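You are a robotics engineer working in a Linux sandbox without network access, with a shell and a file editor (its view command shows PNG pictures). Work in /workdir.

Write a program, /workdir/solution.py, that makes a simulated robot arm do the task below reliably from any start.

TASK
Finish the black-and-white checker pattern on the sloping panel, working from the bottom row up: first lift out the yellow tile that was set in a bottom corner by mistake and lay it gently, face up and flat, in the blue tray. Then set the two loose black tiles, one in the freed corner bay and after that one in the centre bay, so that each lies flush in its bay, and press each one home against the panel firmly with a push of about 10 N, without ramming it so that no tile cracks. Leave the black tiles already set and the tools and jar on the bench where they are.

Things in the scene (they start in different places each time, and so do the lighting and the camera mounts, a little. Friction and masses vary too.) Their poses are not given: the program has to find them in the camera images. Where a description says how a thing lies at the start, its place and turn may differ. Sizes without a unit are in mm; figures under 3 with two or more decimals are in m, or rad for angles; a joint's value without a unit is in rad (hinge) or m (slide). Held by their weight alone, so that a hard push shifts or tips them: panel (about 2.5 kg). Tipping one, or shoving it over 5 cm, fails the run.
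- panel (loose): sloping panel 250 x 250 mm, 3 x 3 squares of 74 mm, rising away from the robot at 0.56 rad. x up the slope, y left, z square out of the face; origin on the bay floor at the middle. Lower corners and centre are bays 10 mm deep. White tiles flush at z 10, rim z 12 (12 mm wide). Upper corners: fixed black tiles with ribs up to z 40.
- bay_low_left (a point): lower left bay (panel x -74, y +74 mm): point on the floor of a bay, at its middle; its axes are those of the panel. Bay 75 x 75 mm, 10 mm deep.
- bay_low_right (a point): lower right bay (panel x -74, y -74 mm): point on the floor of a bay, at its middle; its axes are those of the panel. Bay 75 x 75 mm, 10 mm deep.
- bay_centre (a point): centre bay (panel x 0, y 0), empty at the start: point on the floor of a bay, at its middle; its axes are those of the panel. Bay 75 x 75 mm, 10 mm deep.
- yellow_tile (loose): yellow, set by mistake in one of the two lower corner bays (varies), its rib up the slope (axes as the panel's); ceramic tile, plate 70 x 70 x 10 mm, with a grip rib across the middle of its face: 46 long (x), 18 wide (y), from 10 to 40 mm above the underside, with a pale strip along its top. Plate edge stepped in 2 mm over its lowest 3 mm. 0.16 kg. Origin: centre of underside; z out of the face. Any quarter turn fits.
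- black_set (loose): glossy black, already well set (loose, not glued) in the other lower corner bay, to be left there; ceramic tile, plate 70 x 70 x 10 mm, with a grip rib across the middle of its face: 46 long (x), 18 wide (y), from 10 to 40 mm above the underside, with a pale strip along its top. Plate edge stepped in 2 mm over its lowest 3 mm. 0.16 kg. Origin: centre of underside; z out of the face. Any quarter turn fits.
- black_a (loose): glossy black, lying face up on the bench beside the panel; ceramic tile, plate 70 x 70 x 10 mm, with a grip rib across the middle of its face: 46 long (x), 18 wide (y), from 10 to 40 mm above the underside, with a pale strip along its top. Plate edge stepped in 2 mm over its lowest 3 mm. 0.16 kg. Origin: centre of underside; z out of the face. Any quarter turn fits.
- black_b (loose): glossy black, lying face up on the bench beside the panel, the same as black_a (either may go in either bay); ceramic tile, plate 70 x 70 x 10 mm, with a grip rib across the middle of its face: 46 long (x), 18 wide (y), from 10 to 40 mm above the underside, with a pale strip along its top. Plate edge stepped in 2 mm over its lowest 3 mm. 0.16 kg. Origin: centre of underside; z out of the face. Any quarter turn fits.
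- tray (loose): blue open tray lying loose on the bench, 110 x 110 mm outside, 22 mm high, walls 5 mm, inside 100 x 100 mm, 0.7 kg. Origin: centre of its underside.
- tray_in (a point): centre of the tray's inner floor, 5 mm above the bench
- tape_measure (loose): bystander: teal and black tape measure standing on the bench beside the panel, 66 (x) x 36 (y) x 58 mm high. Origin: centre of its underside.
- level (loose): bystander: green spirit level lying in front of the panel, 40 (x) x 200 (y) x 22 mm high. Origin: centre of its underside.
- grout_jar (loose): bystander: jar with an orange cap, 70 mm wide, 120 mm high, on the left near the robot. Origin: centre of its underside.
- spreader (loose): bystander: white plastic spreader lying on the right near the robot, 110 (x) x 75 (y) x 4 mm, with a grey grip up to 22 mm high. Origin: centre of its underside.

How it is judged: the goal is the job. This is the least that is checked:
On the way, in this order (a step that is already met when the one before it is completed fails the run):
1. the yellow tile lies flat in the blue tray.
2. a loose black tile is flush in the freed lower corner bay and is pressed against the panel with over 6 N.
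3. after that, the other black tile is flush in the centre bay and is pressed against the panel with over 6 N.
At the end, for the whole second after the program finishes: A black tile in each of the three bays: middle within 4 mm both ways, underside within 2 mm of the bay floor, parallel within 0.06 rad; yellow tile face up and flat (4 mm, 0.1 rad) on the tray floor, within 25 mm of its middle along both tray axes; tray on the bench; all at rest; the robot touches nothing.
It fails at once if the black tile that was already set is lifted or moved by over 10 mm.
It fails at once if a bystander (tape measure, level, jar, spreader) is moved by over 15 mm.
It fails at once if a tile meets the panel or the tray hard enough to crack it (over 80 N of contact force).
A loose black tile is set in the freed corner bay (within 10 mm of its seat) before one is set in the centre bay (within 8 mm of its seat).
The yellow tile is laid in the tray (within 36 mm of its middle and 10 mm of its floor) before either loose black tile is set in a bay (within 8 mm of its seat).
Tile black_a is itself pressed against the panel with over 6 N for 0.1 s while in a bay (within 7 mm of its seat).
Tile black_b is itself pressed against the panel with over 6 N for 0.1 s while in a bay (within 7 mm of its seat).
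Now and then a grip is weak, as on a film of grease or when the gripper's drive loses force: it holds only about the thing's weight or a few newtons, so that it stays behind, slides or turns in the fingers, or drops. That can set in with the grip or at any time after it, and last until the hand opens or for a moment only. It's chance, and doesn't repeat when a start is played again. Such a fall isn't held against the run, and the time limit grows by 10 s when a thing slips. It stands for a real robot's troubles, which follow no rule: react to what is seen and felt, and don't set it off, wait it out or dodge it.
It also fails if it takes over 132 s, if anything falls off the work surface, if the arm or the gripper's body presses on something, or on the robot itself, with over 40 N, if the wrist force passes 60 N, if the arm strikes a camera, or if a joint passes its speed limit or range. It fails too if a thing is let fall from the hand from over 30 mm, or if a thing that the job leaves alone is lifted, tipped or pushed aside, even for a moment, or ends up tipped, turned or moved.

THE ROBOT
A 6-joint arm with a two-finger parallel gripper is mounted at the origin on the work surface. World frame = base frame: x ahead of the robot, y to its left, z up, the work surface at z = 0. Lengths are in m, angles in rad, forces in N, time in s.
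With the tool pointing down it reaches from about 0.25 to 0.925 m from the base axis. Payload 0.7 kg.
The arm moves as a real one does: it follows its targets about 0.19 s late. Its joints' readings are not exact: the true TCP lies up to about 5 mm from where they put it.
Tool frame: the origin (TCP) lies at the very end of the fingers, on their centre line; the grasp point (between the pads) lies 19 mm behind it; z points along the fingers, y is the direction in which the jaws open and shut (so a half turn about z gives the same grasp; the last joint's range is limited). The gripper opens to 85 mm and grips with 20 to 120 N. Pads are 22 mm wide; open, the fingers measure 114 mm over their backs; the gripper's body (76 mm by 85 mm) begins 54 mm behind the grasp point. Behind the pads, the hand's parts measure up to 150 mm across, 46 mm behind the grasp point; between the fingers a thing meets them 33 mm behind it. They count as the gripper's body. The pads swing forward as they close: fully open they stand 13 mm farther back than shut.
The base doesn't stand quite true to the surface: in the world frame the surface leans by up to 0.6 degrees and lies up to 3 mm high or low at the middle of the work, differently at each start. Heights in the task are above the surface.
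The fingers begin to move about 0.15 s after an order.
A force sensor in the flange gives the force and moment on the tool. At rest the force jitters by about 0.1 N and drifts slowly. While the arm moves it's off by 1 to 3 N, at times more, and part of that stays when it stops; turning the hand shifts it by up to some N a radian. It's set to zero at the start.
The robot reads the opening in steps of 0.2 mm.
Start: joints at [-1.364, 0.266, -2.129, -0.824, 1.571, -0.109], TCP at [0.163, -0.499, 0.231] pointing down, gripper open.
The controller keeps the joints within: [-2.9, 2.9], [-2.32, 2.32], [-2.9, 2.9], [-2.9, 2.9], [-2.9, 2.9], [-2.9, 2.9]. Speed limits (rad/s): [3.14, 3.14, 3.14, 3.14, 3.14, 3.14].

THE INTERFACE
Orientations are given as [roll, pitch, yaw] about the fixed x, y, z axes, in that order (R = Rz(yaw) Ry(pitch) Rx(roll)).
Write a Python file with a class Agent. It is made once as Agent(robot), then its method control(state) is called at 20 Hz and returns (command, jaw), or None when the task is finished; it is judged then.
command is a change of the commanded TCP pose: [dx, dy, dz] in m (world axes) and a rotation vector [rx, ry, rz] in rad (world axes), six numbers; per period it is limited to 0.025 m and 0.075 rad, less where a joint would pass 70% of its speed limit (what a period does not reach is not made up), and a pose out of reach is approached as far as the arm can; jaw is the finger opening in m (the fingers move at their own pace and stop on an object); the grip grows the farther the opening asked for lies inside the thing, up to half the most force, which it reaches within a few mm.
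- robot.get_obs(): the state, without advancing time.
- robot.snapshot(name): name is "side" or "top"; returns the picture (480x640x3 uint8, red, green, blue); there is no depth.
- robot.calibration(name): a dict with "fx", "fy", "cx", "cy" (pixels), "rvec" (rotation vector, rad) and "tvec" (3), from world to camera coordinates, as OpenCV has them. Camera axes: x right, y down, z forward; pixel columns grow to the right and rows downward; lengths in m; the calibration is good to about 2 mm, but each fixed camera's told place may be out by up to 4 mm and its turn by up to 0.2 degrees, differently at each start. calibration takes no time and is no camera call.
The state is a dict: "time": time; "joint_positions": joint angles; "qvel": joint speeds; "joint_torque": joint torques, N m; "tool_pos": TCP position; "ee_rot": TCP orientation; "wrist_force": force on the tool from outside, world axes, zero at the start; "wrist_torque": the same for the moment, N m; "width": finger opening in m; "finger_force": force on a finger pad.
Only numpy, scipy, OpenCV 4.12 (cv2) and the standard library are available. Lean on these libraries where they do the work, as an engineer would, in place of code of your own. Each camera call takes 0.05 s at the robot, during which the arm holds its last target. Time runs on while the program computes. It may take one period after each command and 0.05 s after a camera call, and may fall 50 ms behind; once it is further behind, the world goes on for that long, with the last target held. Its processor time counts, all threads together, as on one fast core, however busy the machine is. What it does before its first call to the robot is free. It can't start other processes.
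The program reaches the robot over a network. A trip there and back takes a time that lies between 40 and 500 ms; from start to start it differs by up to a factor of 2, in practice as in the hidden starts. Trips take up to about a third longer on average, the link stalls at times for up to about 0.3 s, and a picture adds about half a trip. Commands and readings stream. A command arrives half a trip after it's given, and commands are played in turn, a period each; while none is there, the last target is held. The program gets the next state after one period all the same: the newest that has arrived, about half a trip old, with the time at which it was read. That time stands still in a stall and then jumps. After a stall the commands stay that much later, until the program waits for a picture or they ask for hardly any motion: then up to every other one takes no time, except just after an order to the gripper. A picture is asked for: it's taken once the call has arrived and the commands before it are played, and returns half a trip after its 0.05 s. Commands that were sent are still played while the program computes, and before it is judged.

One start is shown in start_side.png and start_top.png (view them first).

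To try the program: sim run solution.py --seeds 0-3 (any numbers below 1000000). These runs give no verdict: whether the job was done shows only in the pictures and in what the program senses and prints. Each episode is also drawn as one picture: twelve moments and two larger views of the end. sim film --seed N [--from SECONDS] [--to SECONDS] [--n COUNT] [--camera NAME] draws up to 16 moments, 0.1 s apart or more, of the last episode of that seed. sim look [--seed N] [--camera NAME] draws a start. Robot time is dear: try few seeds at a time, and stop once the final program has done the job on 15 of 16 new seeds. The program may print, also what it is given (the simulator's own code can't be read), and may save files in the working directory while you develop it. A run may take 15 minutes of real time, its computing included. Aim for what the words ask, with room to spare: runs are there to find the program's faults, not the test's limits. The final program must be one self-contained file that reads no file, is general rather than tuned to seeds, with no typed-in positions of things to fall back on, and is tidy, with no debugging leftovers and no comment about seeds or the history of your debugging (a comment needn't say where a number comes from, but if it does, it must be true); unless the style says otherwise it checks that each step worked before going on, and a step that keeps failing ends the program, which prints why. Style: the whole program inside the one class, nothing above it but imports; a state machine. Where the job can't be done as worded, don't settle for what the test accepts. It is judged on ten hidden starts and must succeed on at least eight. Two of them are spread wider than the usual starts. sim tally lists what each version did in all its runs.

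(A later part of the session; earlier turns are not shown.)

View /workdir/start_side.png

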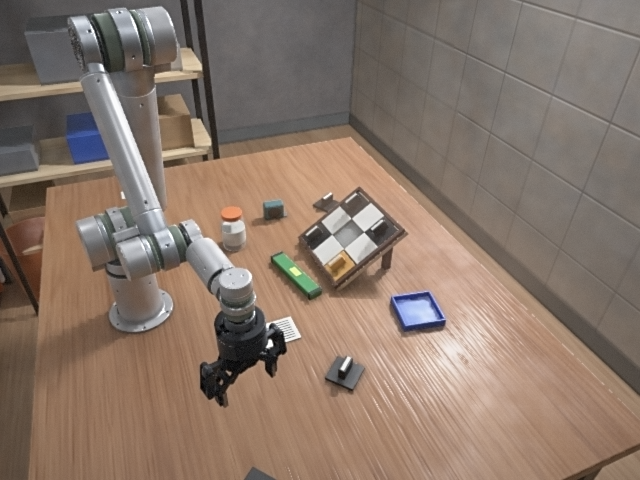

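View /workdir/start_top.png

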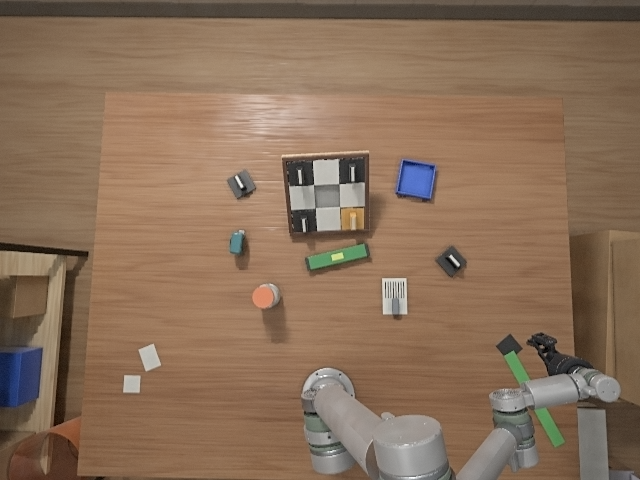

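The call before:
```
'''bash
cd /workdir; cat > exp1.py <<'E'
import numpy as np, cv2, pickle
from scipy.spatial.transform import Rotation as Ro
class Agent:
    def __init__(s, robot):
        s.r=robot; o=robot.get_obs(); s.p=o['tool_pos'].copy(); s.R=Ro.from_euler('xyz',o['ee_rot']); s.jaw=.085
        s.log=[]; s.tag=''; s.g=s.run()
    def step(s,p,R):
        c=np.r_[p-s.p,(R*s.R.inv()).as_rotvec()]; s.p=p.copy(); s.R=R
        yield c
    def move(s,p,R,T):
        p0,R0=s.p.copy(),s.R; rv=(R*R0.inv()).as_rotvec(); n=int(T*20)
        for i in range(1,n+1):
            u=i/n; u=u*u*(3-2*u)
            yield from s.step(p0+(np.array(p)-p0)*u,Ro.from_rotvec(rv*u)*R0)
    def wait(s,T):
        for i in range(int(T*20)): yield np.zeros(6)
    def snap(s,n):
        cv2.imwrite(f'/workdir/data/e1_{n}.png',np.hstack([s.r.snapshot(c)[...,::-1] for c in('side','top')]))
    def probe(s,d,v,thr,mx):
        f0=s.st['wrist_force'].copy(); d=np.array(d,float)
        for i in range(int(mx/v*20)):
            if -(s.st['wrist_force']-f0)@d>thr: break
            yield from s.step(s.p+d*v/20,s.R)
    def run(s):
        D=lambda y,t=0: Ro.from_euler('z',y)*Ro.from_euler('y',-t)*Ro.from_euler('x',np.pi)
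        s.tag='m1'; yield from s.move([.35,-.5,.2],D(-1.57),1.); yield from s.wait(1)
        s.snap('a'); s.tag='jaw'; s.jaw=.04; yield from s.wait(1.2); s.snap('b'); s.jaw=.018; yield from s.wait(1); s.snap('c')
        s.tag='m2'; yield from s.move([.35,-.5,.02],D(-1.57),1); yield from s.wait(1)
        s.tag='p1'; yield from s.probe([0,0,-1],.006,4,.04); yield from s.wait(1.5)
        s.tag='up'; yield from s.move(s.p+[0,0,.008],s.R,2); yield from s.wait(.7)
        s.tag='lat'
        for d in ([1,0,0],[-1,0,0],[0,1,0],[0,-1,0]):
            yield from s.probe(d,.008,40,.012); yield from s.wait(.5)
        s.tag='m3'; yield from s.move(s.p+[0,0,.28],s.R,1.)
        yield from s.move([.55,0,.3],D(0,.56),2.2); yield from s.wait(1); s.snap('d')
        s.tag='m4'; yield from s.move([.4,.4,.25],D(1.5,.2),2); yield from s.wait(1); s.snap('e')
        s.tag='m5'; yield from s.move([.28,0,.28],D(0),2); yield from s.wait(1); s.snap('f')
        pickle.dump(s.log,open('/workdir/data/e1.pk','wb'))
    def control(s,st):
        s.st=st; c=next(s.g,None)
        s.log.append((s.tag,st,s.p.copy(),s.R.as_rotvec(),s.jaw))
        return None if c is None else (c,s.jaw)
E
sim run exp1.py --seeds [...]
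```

View /workdir/pics/m.png

```text
seed 0: ran (41.62 s)
  peaks (forces smoothed over 0.04 s; joint_speed as a share of its limit): {'wrist_N': 57.37, 'joint_speed': 0.34}
seed 0 drawn, picture: /workdir/pics/film_29_0.png
1 run
0 m1 0.00 [ 164.34 -498.74  230.57] [-1.36  0.01  0.22] [0. 0. 0.] [-0.   -0.01  0.  ] 85.5
3 m1 0.00 [ 182.43 -498.86  227.59] [-19.45   0.13   3.2 ] [0. 0. 0.] [-0.   -0.01  0.  ] 85.5
6 m1 0.09 [ 215.67 -499.08  222.12] [-52.69   0.36   8.67] [-0.14 -0.1   0.17] [-0.01  0.02 -0.02] 85.5
9 m1 0.26 [ 256.49 -499.36  215.4 ] [-93.51   0.64  15.4 ] [-0.06  0.2   0.06] [-0.03 -0.06  0.02] 85.5
12 m1 0.38 [ 297.31 -499.64  208.68] [-133.97    1.01   22.13] [-0.87  0.11 -0.3 ] [0.19 0.47 0.02] 85.1
15 m1 0.53 [ 330.55 -499.87  203.2 ] [-155.01    0.8    26.78] [-0.82  0.61 -0.68] [ 0.12  0.43 -0.06] 84.9
18 m1 0.71 [ 348.64 -499.99  200.22] [-141.48    0.34   24.65] [-0.85 -0.44  0.27] [-0.01  0.16 -0.06] 84.9
21 m1 0.84 [ 350. -500.  200.] [-109.84   -0.2    19.53] [ 0.87 -0.85 -0.17] [-0.14 -0.24 -0.06] 84.9
24 m1 1.02 [ 350. -500.  200.] [-63.26  -1.04  12.19] [ 2.67 -0.59 -0.36] [-0.24 -0.78  0.01] 84.9
27 m1 1.13 [ 350. -500.  200.] [-35.69  -1.57   8.04] [ 3.22 -0.23 -0.38] [-0.22 -1.02 -0.02] 84.9
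30 m1 1.32 [ 350. -500.  200.] [-7.85 -1.09  2.96] [ 2.97 -0.96 -0.27] [-0.35 -1.28 -0.02] 84.9
33 m1 1.47 [ 350. -500.  200.] [-2.18 -0.76  1.64] [ 3.19 -0.83 -0.09] [-0.37 -1.11 -0.03] 84.9
36 m1 1.59 [ 350. -500.  200.] [-0.96 -0.71  1.25] [ 2.94 -0.94  0.07] [-0.36 -0.96 -0.04] 84.9
39 m1 1.76 [ 350. -500.  200.] [-0.37 -0.56  0.88] [ 3.18 -1.1  -0.3 ] [-0.2  -1.   -0.01] 84.9
42 jaw 3.15 [ 350. -500.  200.] [ 0.07 -0.3   0.51] [ 3.31 -0.84 -0.76] [-0.23 -1.06  0.06] 84.9
45 jaw 3.33 [ 350. -500.  200.] [ 0.07 -0.3   0.51] [ 3.2  -0.83 -0.38] [-0.33 -1.07  0.07] 84.9
48 jaw 3.47 [ 350. -500.  200.] [ 0.07 -0.3   0.51] [ 2.98 -0.64 -0.64] [-0.22 -0.95  0.02] 84.9
51 jaw 3.58 [ 350. -500.  200.] [ 0.07 -0.3   0.51] [ 3.08 -0.8  -0.48] [-0.14 -1.02  0.02] 84.9
54 jaw 3.74 [ 350. -500.  200.] [ 0.07 -0.3   0.5 ] [ 2.96 -0.91 -0.34] [-0.28 -1.03 -0.01] 72.7
57 jaw 3.88 [ 350. -500.  200.] [ 0.07 -0.3   0.52] [ 3.17 -0.9  -0.37] [-0.28 -1.05  0.11] 52.4
60 jaw 4.08 [ 350. -500.  200.] [ 0.07 -0.3   0.51] [ 3.01 -0.82 -0.43] [-0.24 -1.   -0.01] 40.0
63 jaw 4.19 [ 350. -500.  200.] [ 0.07 -0.3   0.51] [ 2.87 -0.82 -0.37] [-0.19 -1.06  0.03] 40.0
66 jaw 5.68 [ 350. -500.  200.] [ 0.07 -0.3   0.51] [ 3.29 -0.78 -0.18] [-0.24 -0.91  0.03] 40.0
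69 jaw 5.82 [ 350. -500.  200.] [ 0.07 -0.3   0.51] [ 3.38 -0.55 -0.32] [-0.26 -1.05  0.03] 40.0
72 jaw 5.97 [ 350. -500.  200.] [ 0.07 -0.3   0.51] [ 3.05 -0.65 -0.27] [-0.24 -1.01  0.05] 40.0
75 jaw 6.09 [ 350. -500.  200.] [ 0.06 -0.3   0.51] [ 3.26 -0.92 -0.35] [-0.23 -0.99  0.16] 40.0
78 jaw 6.28 [ 350. -500.  200.] [ 0.07 -0.3   0.51] [ 3.18 -0.75 -0.23] [-0.26 -1.08 -0.03] 18.3
81 jaw 6.42 [ 350. -500.  200.] [ 0.06 -0.3   0.51] [ 3.2  -0.68 -0.54] [-0.2  -0.99  0.13] 17.9
84 m2 6.58 [ 350.  -500.   198.7] [ 0.07 -0.3   1.81] [ 3.33 -0.71 -0.2 ] [-0.23 -1.02  0.01] 17.9
87 m2 7.92 [ 350.   -500.    181.28] [ 0.07 -0.3  19.23] [ 3.15 -0.72 -0.27] [-0.26 -1.    0.03] 17.9
90 m2 8.07 [ 350.   -500.    149.28] [ 0.07 -0.3  51.22] [ 3.4  -0.55 -0.38] [-0.29 -0.99 -0.02] 17.9
93 m2 8.22 [ 350. -500.  110.] [ 0.07 -0.3  90.51] [ 3.28 -0.94 -0.26] [-0.27 -1.08  0.07] 17.9
96 m2 8.36 [ 350.   -500.     70.71] [  0.08  -0.31 128.5 ] [ 2.86 -1.13 -0.12] [-0.06 -0.96 -0.06] 17.9
99 m2 8.51 [ 350.   -500.     38.72] [  1.55  -2.9  151.83] [ 3.13 -0.1   0.74] [-0.28 -1.16  0.1 ] 17.9
102 m2 8.68 [ 350.  -500.    21.3] [  1.5   -2.82 137.44] [ 3.11 -1.5  -0.16] [-0.34 -1.08 -0.  ] 17.9
105 m2 8.81 [ 350. -500.   20.] [  1.35  -2.55 109.27] [ 3.26 -0.89 -0.56] [-0.26 -0.96 -0.  ] 17.9
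108 m2 8.97 [ 350. -500.   20.] [ 1.54 -2.9  70.54] [ 3.28 -2.11  0.84] [-0.54 -1.19 -0.07] 17.9
111 m2 9.11 [ 350. -500.   20.] [ 1.3  -2.47 39.27] [ 2.59 -1.4  -0.34] [-0.36 -1.09  0.04] 17.9
114 m2 9.28 [ 350. -500.   20.] [ 0.8  -1.59 11.2 ] [ 3.23 -0.9  -0.03] [-0.33 -1.17  0.11] 17.9
117 m2 9.43 [ 350. -500.   20.] [ 0.42 -0.92  2.46] [ 3.07 -1.19 -0.19] [-0.32 -0.94 -0.11] 17.9
120 m2 9.57 [ 350. -500.   20.] [ 0.45 -0.97  1.73] [ 3.2  -1.22  0.08] [-0.36 -1.   -0.06] 17.9
123 m2 9.72 [ 350. -500.   20.] [ 0.32 -0.75  1.33] [ 2.97 -1.44 -0.12] [-0.47 -1.04 -0.08] 17.9
124 p1 9.77 [ 350.  -500.    19.7] [ 0.28 -0.66  1.48] [ 2.79 -1.31  0.14] [-0.4  -1.01 -0.02] 17.9
125 p1 9.82 [ 350.  -500.    19.4] [ 0.23 -0.59  1.64] [ 3.25 -1.32 -0.1 ] [-0.47 -1.11 -0.03] 17.9
126 p1 9.88 [ 350.  -500.    19.1] [ 0.19 -0.51  1.8 ] [ 3.14 -1.28  0.03] [-0.51 -1.06 -0.06] 17.9
127 p1 9.93 [ 350.  -500.    18.8] [ 0.16 -0.46  2.01] [ 3.51 -1.45  0.06] [-0.54 -1.11 -0.06] 17.9
128 p1 9.97 [ 350.  -500.    18.5] [ 0.14 -0.42  2.23] [ 2.97 -1.5   0.26] [-0.45 -1.03 -0.04] 17.9
129 p1 10.03 [ 350.  -500.    18.2] [ 0.12 -0.39  2.47] [ 3.08 -1.43 -0.23] [-0.46 -1.13 -0.03] 17.9
130 p1 10.08 [ 350.  -500.    17.9] [ 0.11 -0.36  2.72] [ 3.18 -1.2   0.13] [-0.41 -1.03 -0.05] 17.9
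131 p1 10.13 [ 350.  -500.    17.6] [ 0.1  -0.35  2.99] [ 3.31 -1.58  0.15] [-0.46 -1.06 -0.  ] 17.9
132 p1 10.17 [ 350.  -500.    17.3] [ 0.09 -0.34  3.28] [ 2.87 -1.35  0.34] [-0.43 -1.04 -0.02] 17.9
133 p1 10.22 [ 350. -500.   17.] [ 0.08 -0.33  3.55] [ 3.07 -1.53  0.22] [-0.45 -1.06  0.03] 17.9
134 p1 10.27 [ 350.  -500.    16.7] [ 0.08 -0.33  3.84] [ 3.14 -1.23  0.08] [-0.46 -1.12 -0.01] 17.9
135 p1 10.32 [ 350.  -500.    16.4] [ 0.08 -0.33  4.06] [ 3.07 -1.66  0.23] [-0.52 -1.15 -0.05] 17.9
136 p1 10.38 [ 350.  -500.    16.1] [ 0.08 -0.33  4.17] [ 3.26 -1.4   0.47] [-0.44 -1.07 -0.04] 17.9
137 p1 10.43 [ 350.  -500.    15.8] [ 0.07 -0.3   4.22] [ 3.43 -1.39  0.35] [-0.5  -1.08 -0.03] 17.9
138 p1 10.47 [ 350.  -500.    15.5] [ 0.05 -0.28  4.24] [ 3.29 -1.38  0.33] [-0.37 -1.1  -0.04] 17.9
139 p1 10.52 [ 350.  -500.    15.2] [ 0.04 -0.25  4.32] [ 3.13 -1.06  0.11] [-0.37 -1.14 -0.03] 17.9
140 p1 10.57 [ 350.  -500.    14.9] [ 0.03 -0.24  4.36] [ 2.99 -1.41  0.18] [-0.4  -1.12  0.01] 17.9
141 p1 10.61 [ 350.  -500.    14.6] [ 0.03 -0.22  4.42] [ 3.09 -1.34  0.12] [-0.41 -1.09 -0.02] 17.9
142 p1 10.61 [ 350.  -500.    14.3] [ 0.03 -0.22  4.72] [ 3.09 -1.34  0.12] [-0.41 -1.09 -0.02] 17.9
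143 p1 10.66 [ 350. -500.   14.] [ 0.02 -0.2   4.74] [ 3.59 -1.48  0.34] [-0.45 -1.08 -0.04] 17.9
144 p1 10.72 [ 350.  -500.    13.7] [-0.   -0.18  4.69] [ 3.22 -1.21  0.63] [-0.43 -1.1  -0.01] 17.9
145 p1 10.77 [ 350.  -500.    13.4] [-0.01 -0.16  4.68] [ 2.97 -1.04  0.54] [-0.33 -0.99  0.01] 17.9
146 p1 10.88 [ 350.  -500.    13.1] [-0.04 -0.12  4.31] [ 3.11 -1.07  0.46] [-0.32 -1.02 -0.02] 17.9
147 p1 10.91 [ 350.  -500.    12.8] [-0.04 -0.1   4.41] [ 3.51 -1.06  0.36] [-0.32 -1.06 -0.02] 17.9
148 p1 10.96 [ 350.  -500.    12.5] [-0.06 -0.08  4.4 ] [ 3.25 -1.02  0.03] [-0.27 -1.03  0.07] 17.9
149 p1 11.02 [ 350.  -500.    12.2] [-0.07 -0.06  4.34] [ 3.28 -1.14  0.05] [-0.38 -1.05 -0.04] 17.9
150 p1 11.07 [ 350.  -500.    11.9] [-0.08 -0.03  4.33] [ 3.22 -0.89  0.01] [-0.35 -1.09 -0.04] 17.9
151 p1 11.12 [ 350.  -500.    11.6] [-0.09 -0.01  4.32] [ 2.77 -1.31 -0.04] [-0.34 -0.98  0.1 ] 17.9
152 p1 11.17 [ 350.  -500.    11.3] [-0.11  0.01  4.3 ] [ 2.66 -1.1   0.  ] [-0.44 -1.01 -0.02] 17.9
153 p1 11.21 [ 350. -500.   11.] [-0.12  0.03  4.34] [ 2.97 -0.95 -0.21] [-0.44 -1.03 -0.  ] 17.9
154 p1 11.26 [ 350.  -500.    10.7] [-0.13  0.05  4.34] [ 2.76 -1.46  0.03] [-0.38 -0.9   0.03] 17.9
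155 p1 11.33 [ 350.  -500.    10.4] [-0.15  0.09  4.16] [ 2.7  -1.2  -0.15] [-0.42 -0.95  0.02] 17.9
156 p1 11.38 [ 350.  -500.    10.1] [-0.16  0.11  4.15] [ 2.59 -1.21 -0.07] [-0.37 -0.96 -0.05] 17.9
157 p1 11.43 [ 350.  -500.     9.8] [-0.18  0.14  4.14] [ 2.99 -0.8  -0.16] [-0.34 -0.92 -0.07] 17.9
158 p1 11.48 [ 350.  -500.     9.5] [-0.19  0.16  4.12] [ 2.87 -0.99 -0.37] [-0.38 -0.97 -0.02] 17.9
159 p1 11.53 [ 350.  -500.     9.2] [-0.21  0.18  4.11] [ 2.78 -1.16  0.29] [-0.25 -1.01  0.02] 17.9
160 p1 11.56 [ 350.  -500.     8.9] [-0.21  0.2   4.26] [ 2.88 -1.17  0.17] [-0.31 -0.97  0.  ] 17.9
161 p1 11.60 [ 350.  -500.     8.6] [-0.23  0.22  4.29] [ 2.82 -1.01  0.01] [-0.36 -1.   -0.03] 17.9
162 p1 11.68 [ 350.  -500.     8.3] [-0.25  0.26  4.07] [ 3.16 -0.96  0.37] [-0.33 -0.99  0.08] 17.9
163 p1 11.73 [ 350. -500.    8.] [-0.27  0.29  4.06] [ 3.45 -1.12  0.04] [-0.39 -1.14 -0.03] 17.9
164 p1 11.78 [ 350.  -500.     7.7] [-0.28  0.31  4.1 ] [ 3.34 -1.06  0.22] [-0.38 -1.04  0.  ] 17.9
165 p1 11.82 [ 350.  -500.     7.4] [-0.29  0.34  4.08] [ 3.33 -1.06  0.33] [-0.29 -1.12  0.02] 17.9
166 p1 11.88 [ 350.  -500.     7.1] [-0.31  0.37  4.06] [ 3.14 -1.28 -0.12] [-0.39 -1.1   0.05] 17.9
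167 p1 11.93 [ 350.  -500.     6.8] [-0.33  0.39  4.05] [ 3.19 -1.2   0.16] [-0.28 -1.12 -0.01] 17.9
168 p1 11.94 [ 350.  -500.     6.5] [-0.33  0.4   4.25] [ 3.49 -0.75  0.02] [-0.32 -1.12  0.  ] 17.9
169 p1 11.99 [ 350.  -500.     6.2] [-0.35  0.43  4.23] [ 3.51 -0.96  0.09] [-0.38 -1.11 -0.05] 17.9
170 p1 12.07 [ 350.  -500.     5.9] [-0.37  0.47  4.01] [ 3.35 -0.88 -0.07] [-0.36 -1.07  0.01] 17.9
171 p1 12.12 [ 350.  -500.     5.6] [-0.39  0.51  3.99] [ 3.51 -1.28  0.08] [-0.38 -1.15  0.02] 17.9
172 p1 12.18 [ 350.  -500.     5.3] [-0.41  0.54  3.92] [ 3.31 -0.98 -0.02] [-0.33 -1.12 -0.03] 17.9
173 p1 12.22 [ 350. -500.    5.] [-0.42  0.56  3.96] [ 3.02 -0.72  0.03] [-0.3  -1.04  0.09] 17.9
174 p1 12.23 [ 350.  -500.     4.7] [-0.43  0.57  4.21] [ 3.29 -0.82  0.06] [-0.27 -1.13 -0.08] 17.9
175 p1 12.28 [ 350.  -500.     4.4] [-0.32  0.38  4.3 ] [ 3.15 -1.   -0.1 ] [-0.27 -1.1  -0.03] 17.9
176 p1 12.38 [ 350.  -500.     4.1] [-0.1  -0.    4.27] [ 2.95 -0.68 -0.11] [-0.35 -1.05  0.  ] 17.9
177 p1 12.42 [ 350.  -500.     3.8] [-0.06 -0.08  4.37] [ 2.73 -0.8  -0.17] [-0.29 -1.02 -0.02] 17.9
178 p1 12.47 [ 350.  -500.     3.5] [-0.03 -0.12  4.39] [ 3.02 -0.59  0.19] [-0.24 -1.03  0.02] 17.9
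179 p1 12.51 [ 350.  -500.     3.2] [-0.02 -0.15  4.45] [ 3.28 -0.55  0.01] [-0.26 -1.08  0.08] 17.9
180 p1 12.53 [ 350.  -500.     2.9] [-0.01 -0.16  4.61] [ 3.25 -0.53  0.24] [-0.25 -1.05 -0.02] 17.9
181 p1 12.58 [ 350.  -500.     2.6] [ 0.01 -0.19  4.62] [ 3.37 -0.76  0.11] [-0.22 -1.14  0.02] 17.9
182 p1 12.66 [ 350.  -500.     2.3] [ 0.03 -0.23  4.49] [ 3.57 -0.71  0.51] [-0.21 -1.09  0.01] 17.9
183 p1 12.71 [ 350. -500.    2.] [ 0.04 -0.24  4.5 ] [ 3.31 -0.85  0.22] [-0.19 -1.14  0.07] 17.9
184 p1 12.76 [ 350.  -500.     1.7] [ 0.04 -0.25  4.5 ] [ 3.21 -0.86  0.36] [-0.19 -1.1   0.03] 17.9
185 p1 12.82 [ 350.  -500.     1.4] [ 0.01 -0.29  4.42] [ 3.46 -0.73  0.07] [-0.26 -1.18 -0.02] 17.9
186 p1 12.88 [ 350.  -500.     1.1] [ 0.01 -0.3   4.42] [ 3.17 -0.66  0.25] [-0.29 -1.11  0.02] 17.9
187 p1 12.93 [ 350.  -500.     0.8] [ 0.01 -0.3   4.42] [ 3.3  -1.    0.09] [-0.36 -1.22  0.03] 17.9
188 p1 12.97 [ 350.  -500.     0.5] [ 0.02 -0.3   4.42] [ 3.43 -1.01  0.17] [-0.35 -1.16 -0.08] 17.9
189 p1 12.99 [ 350.  -500.     0.2] [ 0.01 -0.31  4.62] [ 3.39 -1.24  0.47] [-0.41 -1.11 -0.03] 17.9
190 p1 13.04 [ 350.  -500.    -0.1] [ 0.02 -0.31  4.62] [ 3.4  -1.02  0.46] [-0.33 -1.12  0.  ] 17.9
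191 p1 13.12 [ 350.  -500.    -0.4] [ 0.02 -0.31  4.43] [ 3.33 -1.07  0.37] [-0.27 -1.15 -0.02] 17.9
192 p1 13.18 [ 350.  -500.    -0.7] [ 0.02 -0.31  4.43] [ 3.27 -0.98  0.2 ] [-0.35 -1.11  0.04] 17.9
193 p1 13.22 [ 350. -500.   -1.] [ 0.02 -0.32  4.43] [ 3.1  -1.35  0.29] [-0.36 -1.17 -0.02] 17.9
194 p1 13.28 [ 350.  -500.    -1.3] [ 0.02 -0.32  4.38] [ 3.09 -1.44  0.15] [-0.44 -1.08 -0.01] 17.9
195 p1 13.33 [ 350.  -500.    -1.6] [ 0.02 -0.32  4.38] [ 2.89 -1.14  0.05] [-0.45 -1.08  0.02] 17.9
196 p1 13.36 [ 350.  -500.    -1.9] [ 0.02 -0.32  4.53] [ 2.97 -1.06  0.16] [-0.39 -1.   -0.05] 17.9
197 p1 13.39 [ 350.  -500.    -2.2] [ 0.02 -0.32  4.63] [ 3.28 -1.19  0.34] [-0.45 -1.    0.  ] 17.9
198 p1 13.44 [ 350.  -500.    -2.5] [ 0.02 -0.32  4.63] [ 2.63 -0.82  0.15] [-0.29 -0.97  0.05] 17.9
199 p1 13.53 [ 350.  -500.    -2.8] [ 0.02 -0.32  4.43] [ 2.88 -1.03  0.41] [-0.32 -0.99 -0.02] 17.9
200 p1 13.57 [ 350.  -500.    -3.1] [ 0.02 -0.31  4.48] [ 2.55 -0.93  0.15] [-0.34 -1.   -0.08] 17.9
201 p1 13.62 [ 350.  -500.    -3.4] [ 0.02 -0.32  4.48] [ 2.96 -0.96  0.14] [-0.38 -0.99  0.01] 17.9
202 p1 13.68 [ 350.  -500.    -3.7] [ 0.02 -0.32  4.43] [ 2.96 -1.04  0.16] [-0.41 -1.   -0.01] 17.9
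203 p1 13.72 [ 350. -500.   -4.] [ 0.02 -0.32  4.43] [ 2.65 -1.29  0.11] [-0.36 -1.   -0.06] 17.9
204 p1 13.76 [ 350.  -500.    -4.3] [ 0.02 -0.32  4.53] [ 3.12 -1.12  0.02] [-0.35 -1.07  0.07] 17.9
205 p1 13.81 [ 350.  -500.    -4.6] [ 0.02 -0.31  4.53] [ 2.79 -1.11  0.18] [-0.34 -1.01 -0.04] 17.9
206 p1 13.88 [ 350.  -500.    -4.6] [ 0.05 -0.36  4.23] [1.36 1.95 5.5 ] [5.49 2.28 0.02] 17.9
207 p1 13.93 [ 350.  -500.    -4.6] [ 0.07 -0.39  4.2 ] [-0.1   4.8   9.44] [11.45  5.6  -0.02] 17.9
208 p1 13.97 [ 350.  -500.    -4.6] [ 0.08 -0.4   4.18] [-1.44  6.72 11.62] [15.13  7.63 -0.06] 17.9
209 p1 14.02 [ 350.  -500.    -4.6] [ 0.1  -0.43  4.16] [-2.76  9.64 15.33] [20.55 10.71 -0.04] 17.9
210 p1 14.07 [ 350.  -500.    -4.6] [ 0.12 -0.44  4.13] [-4.43 12.9  19.19] [26.85 14.26 -0.17] 17.9
211 p1 14.12 [ 350.  -500.    -4.6] [ 0.13 -0.46  4.1 ] [-6.14 15.78 22.75] [32.31 17.26 -0.23] 17.9
212 p1 14.18 [ 350.  -500.    -4.6] [ 0.15 -0.48  4.08] [-7.72 18.75 26.4 ] [37.8  20.33 -0.32] 17.9
213 p1 14.21 [ 350.  -500.    -4.6] [ 0.17 -0.48  4.07] [-9.14 19.9  28.93] [40.41 23.49 -0.44] 17.9
214 p1 14.26 [ 350.  -500.    -4.6] [ 0.2  -0.49  4.05] [-11.96  21.98  32.14] [44.49 28.87 -0.58] 17.9
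215 p1 14.31 [ 350.  -500.    -4.6] [ 0.22 -0.51  4.03] [-13.44  24.72  35.74] [49.7  32.02 -0.54] 17.9
216 p1 14.33 [ 350.  -500.    -4.6] [ 0.23 -0.51  4.03] [-14.25  26.12  37.41] [52.18 33.61 -0.55] 17.9
217 p1 14.38 [ 350.  -500.    -4.6] [ 0.24 -0.53  4.01] [-15.9   28.39  40.3 ] [56.72 36.75 -0.64] 17.9
218 p1 14.47 [ 350.  -500.    -4.6] [ 0.25 -0.54  3.99] [-17.05  30.22  42.77] [60.36 39.23 -0.7 ] 17.9
219 p1 14.53 [ 350.  -500.    -4.6] [ 0.26 -0.55  3.99] [-17.65  30.89  43.54] [61.46 39.97 -0.73] 17.9
220 p1 14.57 [ 350.  -500.    -4.6] [ 0.27 -0.58  4.  ] [-16.54  29.39  42.64] [58.4  38.04 -1.55] 18.1
221 p1 14.60 [ 350.  -500.    -4.6] [ 0.28 -0.59  4.  ] [-17.03  30.69  43.16] [60.38 39.42 -1.63] 18.1
222 p1 14.65 [ 350.  -500.    -4.6] [ 0.28 -0.6   3.99] [-17.36  30.72  43.35] [61.17 39.8  -1.62] 18.1
223 p1 14.72 [ 350.  -500.    -4.6] [ 0.28 -0.6   4.  ] [-17.38  30.73  43.39] [61.24 39.78 -1.52] 18.1
224 p1 14.78 [ 350.  -500.    -4.6] [ 0.29 -0.6   4.  ] [-17.17  30.71  43.27] [61.2  39.79 -1.54] 18.1
225 p1 14.83 [ 350.  -500.    -4.6] [ 0.28 -0.59  3.99] [-17.56  30.68  43.36] [61.18 39.8  -1.59] 18.1
226 p1 14.88 [ 350.  -500.    -4.6] [ 0.28 -0.6   3.99] [-17.3   30.79  43.42] [61.17 39.83 -1.66] 18.1
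227 p1 14.88 [ 350.  -500.    -4.6] [ 0.28 -0.6   3.99] [-17.3   30.79  43.42] [61.17 39.83 -1.66] 18.1
228 p1 14.91 [ 350.  -500.    -4.6] [ 0.29 -0.59  3.99] [-17.42  30.9   43.37] [61.19 39.74 -1.56] 18.1
< truncated lines 152-153 >
....81 -1.6 ] 18.1
231 p1 15.11 [ 350.  -500.    -4.6] [ 0.29 -0.59  3.99] [-17.09  30.85  43.09] [61.18 39.73 -1.61] 18.1
232 p1 15.16 [ 350.  -500.    -4.6] [ 0.28 -0.59  3.99] [-17.27  30.8   43.27] [61.18 39.83 -1.52] 18.1
233 p1 15.22 [ 350.  -500.    -4.6] [ 0.28 -0.59  3.99] [-17.25  30.76  43.27] [61.19 39.76 -1.57] 18.1
234 p1 15.28 [ 350.  -500.    -4.6] [ 0.28 -0.6   3.99] [-17.17  30.63  43.39] [61.16 39.79 -1.63] 18.1
235 p1 15.32 [ 350.  -500.    -4.6] [ 0.28 -0.59  3.99] [-17.27  30.78  43.35] [61.18 39.81 -1.62] 18.1
237 up 15.43 [ 350.   -500.     -4.54] [ 0.28 -0.59  3.93] [-17.18  30.66  43.57] [61.2  39.77 -1.52] 18.1
240 up 15.54 [ 350.   -500.     -4.26] [ 0.28 -0.6   3.65] [-17.31  30.79  43.5 ] [61.25 39.86 -1.67] 18.1
243 up 15.67 [ 350.   -500.     -3.77] [ 0.28 -0.59  3.16] [-17.41  30.71  43.29] [61.24 39.8  -1.57] 18.1
246 up 15.86 [ 350.   -500.     -3.12] [ 0.28 -0.6   2.51] [-17.36  30.67  43.37] [61.29 39.84 -1.46] 18.1
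249 up 15.99 [ 350.   -500.     -2.35] [ 0.28 -0.59  1.74] [-17.45  30.66  43.47] [61.17 39.86 -1.57] 18.1
252 up 16.16 [ 350.   -500.     -1.49] [ 0.28 -0.59  0.89] [-17.24  30.96  43.27] [61.26 39.78 -1.61] 18.1
255 up 16.32 [ 350.  -500.    -0.6] [ 0.28 -0.59 -0.01] [-17.49  30.69  43.48] [61.23 39.79 -1.56] 18.1
258 up 16.40 [ 350.   -500.      0.29] [ 0.28 -0.6  -0.9 ] [-17.45  30.67  43.26] [61.24 39.83 -1.59] 18.1
261 up 16.63 [ 350.   -500.      1.15] [ 0.28 -0.59 -1.75] [-17.37  30.54  43.45] [61.27 39.84 -1.47] 18.1
264 up 16.74 [ 350.   -500.      1.92] [ 0.28 -0.59 -2.52] [-17.26  30.57  43.43] [61.31 39.8  -1.63] 18.1
267 up 16.93 [ 350.   -500.      2.57] [ 0.24 -0.54 -3.13] [-13.09  23.24  35.17] [46.94 31.7  -1.47] 18.1
270 up 17.06 [ 350.   -500.      3.06] [ 0.2  -0.5  -3.57] [-9.28 16.28 26.54] [33.29 23.84 -1.23] 17.9
273 up 17.23 [ 350.   -500.      3.34] [ 0.16 -0.45 -3.79] [-4.57  6.93 15.59] [16.09 14.02 -0.78] 17.9
276 up 17.38 [ 350.  -500.     3.4] [ 0.13 -0.39 -3.79] [-0.89  0.97  7.53] [ 4.2   7.06 -0.47] 17.9
279 up 17.52 [ 350.  -500.     3.4] [ 0.08 -0.15 -3.7 ] [ 3.08 -1.92  0.87] [-2.1  -1.23 -0.09] 17.9
282 up 17.64 [ 350.  -500.     3.4] [-0.06  0.09 -2.87] [ 3.16 -1.19 -0.59] [-0.44 -0.98 -0.05] 17.9
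285 up 17.80 [ 350.  -500.     3.4] [ 0.27 -0.48 -0.58] [ 2.91 -0.5  -0.08] [-0.21 -0.9   0.02] 17.9
288 up 17.98 [ 350.  -500.     3.4] [ 0.48 -0.69  0.5 ] [ 2.92 -0.78 -0.38] [-0.24 -1.04 -0.02] 17.9
291 lat 18.12 [ 350.8 -500.     3.4] [-0.27 -0.72  0.71] [ 3.34 -0.72 -0.2 ] [-0.25 -0.99  0.03] 17.9
294 lat 18.23 [ 352.  -500.     3.4] [-1.45 -0.71  0.76] [ 3.17 -1.14 -0.2 ] [-0.3  -1.05  0.09] 17.9
297 lat 18.42 [ 353.2 -500.     3.4] [-2.64 -0.71  0.8 ] [ 3.2  -0.9  -0.43] [-0.32 -1.05 -0.02] 17.9
300 lat 18.57 [ 354.4 -500.     3.4] [-3.85 -0.69  0.79] [ 3.1  -0.8  -0.14] [-0.27 -1.07 -0.02] 17.9
303 lat 18.73 [ 355.6 -500.     3.4] [-5.16 -0.49  0.61] [ 2.96 -0.77 -0.32] [-0.27 -1.    0.02] 17.9
306 lat 18.88 [ 356.8 -500.     3.4] [-6.05  0.16  0.34] [ 3.44 -1.11 -0.11] [-0.41 -1.07  0.01] 17.9
309 lat 19.03 [ 358.  -500.     3.4] [-6.1   0.82  0.29] [ 3.09 -1.27 -0.4 ] [-0.41 -1.06  0.04] 17.9
312 lat 19.16 [ 359.2 -500.     3.4] [-5.69  0.1   0.93] [ 2.91 -1.03 -0.09] [-0.32 -1.08  0.02] 17.9
315 lat 19.33 [ 360.4 -500.     3.4] [-5.06 -0.4   1.49] [ 2.5  -0.97 -0.79] [-0.27 -0.93 -0.04] 17.9
318 lat 19.43 [ 361.6 -500.     3.4] [-5.34 -0.58  1.74] [ 2.79 -0.81 -0.19] [-0.17 -0.9   0.01] 17.9
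321 lat 19.62 [ 362.  -500.     3.4] [-4.05 -0.81  2.15] [ 3.26 -0.58 -0.23] [-0.16 -0.97 -0.03] 17.9
324 lat 19.77 [ 362.  -500.     3.4] [-2.92 -0.71  1.74] [ 2.83 -0.88  0.03] [-0.31 -0.97  0.01] 17.9
327 lat 19.89 [ 362.  -500.     3.4] [-2.13 -0.46  1.07] [ 2.82 -0.93  0.07] [-0.32 -0.98 -0.04] 17.9
330 lat 20.07 [ 361.6 -500.     3.4] [-0.35 -0.33  0.65] [ 3.08 -0.69  0.06] [-0.17 -1.02  0.04] 17.9
333 lat 20.22 [ 360.4 -500.     3.4] [ 1.5  -0.29  0.55] [ 2.86 -0.87  0.17] [-0.29 -0.97  0.04] 17.9
336 lat 20.38 [ 359.2 -500.     3.4] [ 2.82 -0.29  0.52] [ 2.91 -1.02 -0.02] [-0.29 -1.02  0.02] 17.9
339 lat 20.49 [ 358.  -500.     3.4] [ 4.04 -0.3   0.52] [ 2.76 -0.93 -0.17] [-0.31 -0.99  0.04] 17.9
342 lat 20.65 [ 356.8 -500.     3.4] [ 5.23 -0.3   0.51] [ 2.98 -0.77  0.11] [-0.22 -1.02  0.02] 17.9
345 lat 20.82 [ 355.6 -500.     3.4] [ 6.43 -0.3   0.52] [ 3.12 -0.87  0.03] [-0.27 -0.97 -0.01] 17.9
348 lat 20.98 [ 354.4 -500.     3.4] [ 7.67 -0.36  0.58] [ 3.13 -1.22 -0.18] [-0.46 -1.1   0.04] 17.9
351 lat 21.12 [ 353.2 -500.     3.4] [7.69 0.62 0.08] [ 3.   -0.94  0.03] [-0.28 -1.01  0.02] 17.9
354 lat 21.27 [ 352.  -500.     3.4] [ 6.48  0.53 -0.41] [ 3.36 -0.81  0.21] [-0.3  -1.11  0.01] 17.9
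357 lat 21.42 [ 350.8 -500.     3.4] [ 5.68  0.29 -0.75] [ 3.27 -0.62  0.22] [-0.28 -1.22  0.04] 17.9
360 lat 21.54 [ 350.  -500.     3.4] [ 5.14  0.26 -1.  ] [ 3.19 -0.81 -0.04] [-0.25 -1.12  0.02] 17.9
363 lat 21.69 [ 350.  -500.     3.4] [ 3.75  0.29 -1.14] [ 3.27 -0.74 -0.16] [-0.25 -1.12  0.01] 17.9
366 lat 21.88 [ 350.  -500.     3.4] [ 2.5  -0.12 -0.07] [ 3.36 -1.17 -0.45] [-0.35 -1.15 -0.02] 17.9
369 lat 22.00 [ 350.  -500.     3.4] [ 1.57 -0.23  0.29] [ 3.14 -0.75  0.14] [-0.2  -1.1  -0.01] 17.9
372 lat 22.15 [ 350.  -498.8    3.4] [ 0.5  -1.48  0.44] [ 3.04 -0.74 -0.31] [-0.3  -1.14  0.04] 17.9
375 lat 22.15 [ 350.  -497.6    3.4] [ 0.5  -2.68  0.44] [ 3.04 -0.74 -0.31] [-0.3  -1.14  0.04] 17.9
378 lat 22.47 [ 350.  -496.4    3.4] [ 0.08 -3.89  0.51] [ 3.21 -0.87 -0.44] [-0.24 -1.05  0.06] 17.9
381 lat 22.62 [ 350.  -495.2    3.4] [ 0.08 -5.08  0.51] [ 3.58 -0.99 -0.16] [-0.2  -1.01  0.01] 17.9
384 lat 22.77 [ 350.  -494.     3.4] [-0.07 -6.03  0.51] [ 3.46 -1.03 -0.45] [-0.26 -1.2   0.  ] 17.9
387 lat 22.93 [ 350.  -492.8    3.4] [-0.48 -6.5   0.51] [ 3.49 -0.65  0.12] [-0.24 -1.15  0.01] 17.9
390 lat 23.08 [ 350.  -491.6    3.4] [-0.98 -6.83  0.51] [ 3.23 -1.2  -0.08] [-0.51 -1.17  0.03] 17.9
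393 lat 23.23 [ 350.  -490.4    3.4] [-1.46 -7.18  0.51] [ 3.15 -1.17  0.14] [-0.3  -1.03 -0.03] 17.9
396 lat 23.32 [ 350.  -489.2    3.4] [-1.76 -7.86  0.51] [ 3.07 -1.05 -0.18] [-0.35 -1.09 -0.  ] 17.9
399 lat 23.50 [ 350.  -488.     3.4] [-1.19 -7.26  0.51] [ 3.24 -0.92 -0.18] [-0.36 -1.02  0.01] 17.9
402 lat 23.67 [ 350.  -488.     3.4] [-0.37 -5.35  0.51] [ 2.67 -1.52 -0.36] [-0.48 -1.04 -0.01] 17.9
405 lat 23.81 [ 350.  -488.     3.4] [-0.06 -4.    0.51] [ 3.04 -1.34 -0.12] [-0.39 -0.95 -0.1 ] 17.9
408 lat 23.95 [ 350.  -488.     3.4] [ 0.04 -2.79  0.51] [ 3.37 -1.31 -0.41] [-0.41 -0.96 -0.  ] 17.9
411 lat 24.06 [ 350.  -488.8    3.4] [ 0.07 -1.11  0.51] [ 3.1  -1.4  -0.71] [-0.43 -1.06 -0.  ] 17.9
414 lat 24.06 [ 350.  -490.     3.4] [0.07 0.09 0.51] [ 3.1  -1.4  -0.71] [-0.43 -1.06 -0.  ] 17.9
417 lat 24.41 [ 350.  -491.2    3.4] [0.07 2.85 0.51] [ 3.26 -1.28 -0.1 ] [-0.53 -1.1  -0.11] 17.9
420 lat 24.53 [ 350.  -492.4    3.4] [0.06 4.08 0.51] [ 3.33 -1.65 -0.12] [-0.54 -1.13  0.  ] 17.9
423 lat 24.73 [ 350.  -493.6    3.4] [0.05 5.28 0.51] [ 3.16 -1.58 -0.09] [-0.45 -1.1   0.04] 17.9
426 lat 24.88 [ 350.  -494.8    3.4] [0.05 6.49 0.51] [ 3.29 -1.48 -0.21] [-0.44 -1.04 -0.05] 17.9
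429 lat 24.99 [ 350.  -496.     3.4] [0.09 7.63 0.41] [ 3.08 -1.64 -0.27] [-0.41 -1.12 -0.01] 17.9
432 lat 25.11 [ 350.  -497.2    3.4] [0.95 7.34 0.99] [ 3.15 -1.13 -0.7 ] [-0.4  -1.05 -0.09] 17.9
435 lat 25.32 [ 350.  -498.4    3.4] [2.04 6.43 1.76] [ 3.   -0.89 -0.24] [-0.25 -1.    0.03] 17.9
438 lat 25.48 [ 350.  -499.6    3.4] [1.38 5.44 2.2 ] [ 3.34 -0.65 -0.33] [-0.3  -0.95  0.04] 17.9
441 lat 25.63 [ 350.  -500.     3.4] [0.73 4.02 2.13] [ 3.1 -1.1  0.1] [-0.25 -0.96  0.01] 17.9
444 lat 25.71 [ 350.  -500.     3.4] [0.43 3.51 1.59] [ 2.78 -0.94  0.1 ] [-0.26 -1.03  0.08] 17.9
447 lat 25.93 [ 350.  -500.     3.4] [0.1  1.94 0.73] [ 3.17 -0.98  0.41] [-0.24 -1.09  0.05] 17.9
450 m3 26.06 [ 350.   -500.      5.43] [ 0.06  0.9  -1.44] [ 3.02 -0.97  0.75] [-0.34 -1.12  0.1 ] 17.9
453 m3 26.21 [ 350.   -500.     32.52] [  0.05  -0.02 -28.58] [ 3.15 -1.12  0.06] [-0.37 -1.09  0.01] 17.9
456 m3 26.36 [ 350.   -500.     82.29] [  0.05  -0.23 -78.38] [ 3.13 -1.01  0.08] [-0.31 -1.05  0.01] 17.9
459 m3 26.53 [ 350.  -500.   143.4] [   0.06   -0.27 -139.49] [ 3.18 -1.06  0.14] [-0.31 -1.04 -0.  ] 17.9
462 m3 26.68 [ 350.   -500.    204.51] [  -0.64    0.92 -200.82] [ 2.94 -0.68 -1.38] [-0.3  -0.99 -0.03] 17.9
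465 m3 26.82 [ 350.   -500.    254.28] [  -0.27    0.19 -229.89] [ 2.02 -1.66 -1.45] [-0.52 -1.09 -0.05] 17.9
468 m3 26.92 [ 350.   -500.    281.37] [  -0.38    0.37 -232.99] [ 3.17 -0.77 -1.34] [-0.54 -1.04 -0.09] 17.9
471 m3 27.09 [ 351.2  -496.99  283.5 ] [  -1.28   -3.16 -172.83] [ 4.22 -1.25 -1.09] [-0.42 -1.16  0.03] 17.9
474 m3 27.23 [ 357.16 -482.1   283.99] [  -6.67  -19.05 -119.22] [ 3.07 -1.27 -0.13] [-0.36 -1.04  0.02] 17.9
477 m3 27.43 [ 367.43 -456.42  284.85] [-17.14 -44.37 -67.44] [ 3.12 -1.17 -0.6 ] [-0.28 -1.02 -0.  ] 17.9
480 m3 27.54 [ 381.25 -421.88  285.99] [-31.45 -78.07 -48.48] [ 3.65 -0.91 -0.82] [-0.27 -1.06  0.06] 17.9
483 m3 27.72 [ 397.86 -380.35  287.37] [ -47.52 -120.53  -16.02] [ 3.18 -0.84  0.34] [-0.47 -1.09  0.01] 17.9
486 m3 27.86 [ 416.5  -333.76  288.92] [ -66.58 -165.74   -8.16] [ 2.63 -1.82 -0.11] [-0.81 -0.74  0.  ] 17.9
489 m3 27.99 [ 436.4  -284.    290.57] [ -82.96 -205.94   -6.66] [ 2.5  -1.58 -0.12] [-0.68 -0.62 -0.02] 17.9
492 m3 28.14 [ 456.81 -232.97  292.27] [ -93.87 -234.15   -7.48] [ 2.71 -0.54 -1.29] [-0.21 -0.41 -0.  ] 17.9
495 m3 28.32 [ 476.97 -182.57  293.94] [ -97.7  -245.64   -7.55] [ 0.69 -0.44 -0.02] [-0.02  0.25 -0.01] 17.9
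498 m3 28.42 [ 496.12 -134.71  295.53] [-107.01 -269.82   -8.26] [-1.33 -0.7   0.26] [ 0.27  0.83 -0.12] 17.9
501 m3 28.42 [513.49 -91.28 296.97] [-124.38 -313.24   -9.7 ] [-1.33 -0.7   0.26] [ 0.27  0.83 -0.12] 17.9
504 m3 28.77 [528.32 -54.2  298.2 ] [ -94.89 -242.61   -7.09] [-3.9  -1.07 -1.81] [ 0.65  2.81 -0.12] 17.9
507 m3 28.89 [539.86 -25.36 299.16] [ -89.55 -229.76   -6.67] [-4.08  0.2  -1.78] [1.35 3.22 0.16] 17.9
510 m3 29.07 [547.34  -6.66 299.78] [ -76.8  -197.16   -4.06] [-5.2  -1.84 -2.86] [ 0.24  4.48 -0.15] 17.9
513 m3 29.23 [550.   0. 300.] [ -60.88 -157.76   -0.32] [-7.43 -3.34 -3.39] [ 0.12  5.31 -0.12] 17.9
516 m3 29.37 [550.   0. 300.] [ -43.94 -115.19    1.11] [-7.99 -3.15 -3.29] [-0.29  6.03 -0.02] 17.9
519 m3 29.49 [550.   0. 300.] [-30.54 -81.13   2.2 ] [-9.12 -2.49 -4.11] [-0.6   6.41 -0.12] 17.9
522 m3 29.66 [550.   0. 300.] [-17.83 -43.21   1.3 ] [-8.84 -4.17 -4.9 ] [-1.16  6.64 -0.17] 17.9
525 m3 29.82 [550.   0. 300.] [ -8.47 -16.91   1.04] [-9.34 -3.9  -4.47] [-1.43  7.05 -0.12] 17.9
528 m3 29.95 [550.   0. 300.] [-3.29 -6.08  1.05] [-9.55 -4.77 -5.36] [-1.59  7.08 -0.03] 17.9
531 m3 30.12 [550.   0. 300.] [-0.88 -1.57  0.65] [-9.71 -5.66 -4.95] [-1.92  7.32 -0.27] 17.9
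534 m4 30.15 [549.72   0.74 299.91] [-0.41 -2.04  0.72] [-9.93 -5.74 -4.75] [-1.98  7.22 -0.15] 17.9
537 m4 31.71 [545.8  11.2 298.6] [  4.26 -11.49   1.91] [-9.69 -5.62 -5.04] [-1.99  7.16 -0.23] 17.9
540 m4 31.82 [537.83  32.46 295.94] [ 12.23 -32.75   4.56] [-9.42 -5.62 -4.71] [-2.01  7.22 -0.31] 17.9
543 m4 31.99 [526.56  62.5  292.19] [ 23.5  -62.78   8.32] [-9.39 -5.84 -4.86] [-1.94  7.23 -0.3 ] 17.9
546 m4 32.17 [512.77  99.29 287.59] [ 37.29 -98.45  12.92] [-9.88 -5.58 -4.61] [-2.06  7.26 -0.31] 17.9
549 m4 32.32 [497.2 140.8 282.4] [  52.85 -137.96   18.11] [-9.7  -6.39 -5.41] [-2.32  7.37 -0.39] 17.9
552 m4 32.47 [480.62 185.01 276.87] [  66.34 -171.55   21.29] [-10.41  -6.41  -4.48] [-2.57  7.27 -0.27] 17.9
555 m4 32.62 [463.79 229.9  271.26] [  74.42 -194.91   24.34] [-10.41  -7.49  -4.42] [-2.97  7.25 -0.21] 17.9
558 m4 32.77 [447.46 273.44 265.82] [  79.12 -206.72   26.11] [-10.59  -8.19  -3.91] [-3.61  7.24 -0.02] 17.9
561 m4 32.92 [432.4 313.6 260.8] [  81.45 -212.23   26.86] [-11.02  -9.59  -4.79] [-4.34  6.98  0.19] 17.9
564 m4 33.02 [419.36 348.36 256.45] [  82.61 -217.69   26.6 ] [-11.56 -10.27  -4.68] [-4.85  6.72  0.46] 17.9
567 m4 33.21 [409.11 375.7  253.04] [  71.   -192.37   21.33] [-10.18 -11.66  -4.31] [-5.91  6.16  0.78] 17.9
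570 m4 33.33 [402.4  393.59 250.8 ] [  63.85 -173.4    19.36] [-11.29 -14.1   -3.71] [-6.39  5.72  1.09] 17.9
573 m4 33.50 [400. 400. 250.] [  48.15 -131.84   17.46] [-11.05 -14.52  -2.78] [-6.91  5.05  1.53] 17.9
576 m4 33.67 [400. 400. 250.] [ 31.37 -87.79  12.28] [ -9.75 -17.5   -1.83] [-7.5   4.28  1.83] 17.9
579 m4 33.81 [400. 400. 250.] [ 18.98 -55.44   8.25] [ -8.12 -18.27  -1.79] [-7.69  3.87  2.04] 17.9
582 m4 33.95 [400. 400. 250.] [  9.   -29.57   5.02] [ -8.87 -18.91  -1.56] [-7.78  3.3   2.34] 17.9
585 m4 34.10 [400. 400. 250.] [  2.19 -10.98   2.69] [ -8.34 -19.21  -1.65] [-7.77  2.95  2.43] 17.9
588 m4 34.27 [400. 400. 250.] [ 0.03 -2.38  1.05] [ -7.83 -19.71  -1.9 ] [-7.88  2.71  2.37] 17.9
591 m4 34.42 [400. 400. 250.] [ 0.03 -1.1   0.65] [ -8.04 -20.08  -1.91] [-8.19  2.49  2.38] 17.9
594 m5 34.55 [399.78 399.26 250.06] [ 0.35 -0.01  0.52] [ -7.85 -19.96  -1.73] [-8.1   2.6   2.45] 17.9
597 m5 35.92 [396.64 388.8  250.84] [ 3.42 10.91 -0.33] [ -8.   -19.73  -1.64] [-8.13  2.6   2.37] 17.9
600 m5 36.12 [390.26 367.54 252.43] [ 9.8  32.17 -1.93] [ -7.83 -19.86  -1.66] [-8.1   2.55  2.47] 17.9
603 m5 36.29 [381.25 337.5  254.69] [18.81 62.21 -4.18] [ -7.77 -19.94  -1.83] [-8.15  2.61  2.46] 17.9
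606 m5 36.41 [370.21 300.71 257.45] [29.84 99.   -6.94] [ -7.91 -19.73  -1.91] [-8.1   2.55  2.4 ] 17.9
609 m5 36.58 [357.76 259.2  260.56] [ 38.42 134.85 -11.39] [ -7.96 -18.35  -1.7 ] [-7.44  2.65  2.38] 17.9
612 m5 36.72 [344.5  214.99 263.88] [ 46.76 162.39 -13.26] [ -8.87 -18.68  -2.14] [-7.43  2.9   2.45] 17.9
615 m5 36.86 [331.03 170.1  267.24] [ 53.37 182.57 -14.28] [-10.16 -18.45  -1.75] [-7.3   3.11  2.3 ] 17.9
618 m5 37.00 [317.97 126.56 270.51] [ 58.19 195.12 -14.09] [ -9.39 -17.04  -0.78] [-6.71  3.48  2.19] 17.9
621 m5 37.18 [305.92  86.4  273.52] [ 56.5  187.09 -13.05] [-11.53 -15.93  -1.08] [-6.22  4.12  2.08] 17.9
624 m5 37.34 [295.49  51.64 276.13] [ 53.73 175.99 -11.95] [-11.76 -13.44  -0.04] [-5.55  4.38  1.87] 17.9
627 m5 37.42 [287.29  24.3  278.18] [ 55.48 180.99 -12.21] [-11.96 -13.24  -1.07] [-5.33  4.52  1.86] 17.9
630 m5 37.59 [281.92   6.41 279.52] [ 45.78 147.04  -9.48] [-12.7  -11.38  -1.27] [-4.39  4.66  1.59] 17.9
633 m5 37.77 [280.   0. 280.] [ 32.72 102.49  -6.04] [-13.49  -9.51  -0.58] [-3.53  4.72  1.39] 17.9
636 m5 37.91 [280.   0. 280.] [22.91 69.66 -3.57] [-12.92  -8.74   0.36] [-3.05  4.64  1.3 ] 17.9
639 m5 38.07 [280.   0. 280.] [13.12 37.47 -1.18] [-12.58  -6.25  -0.11] [-2.6   4.55  1.06] 17.9
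642 m5 38.23 [280.   0. 280.] [ 5.8  13.99  0.56] [-11.87  -6.62   0.38] [-2.33  4.13  0.92] 17.9
645 m5 38.38 [280.   0. 280.] [2.31 3.72 1.13] [-11.78  -6.05   0.4 ] [-2.06  4.2   0.91] 17.9
648 m5 38.52 [280.   0. 280.] [0.79 1.08 0.64] [-11.83  -5.33  -0.06] [-1.83  4.13  0.89] 17.9
651 m5 38.67 [280.   0. 280.] [0.31 0.24 0.53] [-11.76  -4.84  -0.27] [-1.72  4.12  0.96] 17.9
Traceback (most recent call last):
  File "<string>", line 1, in <module>
    import matplotlib
ModuleNotFoundError: No module named 'matplotlib'
```

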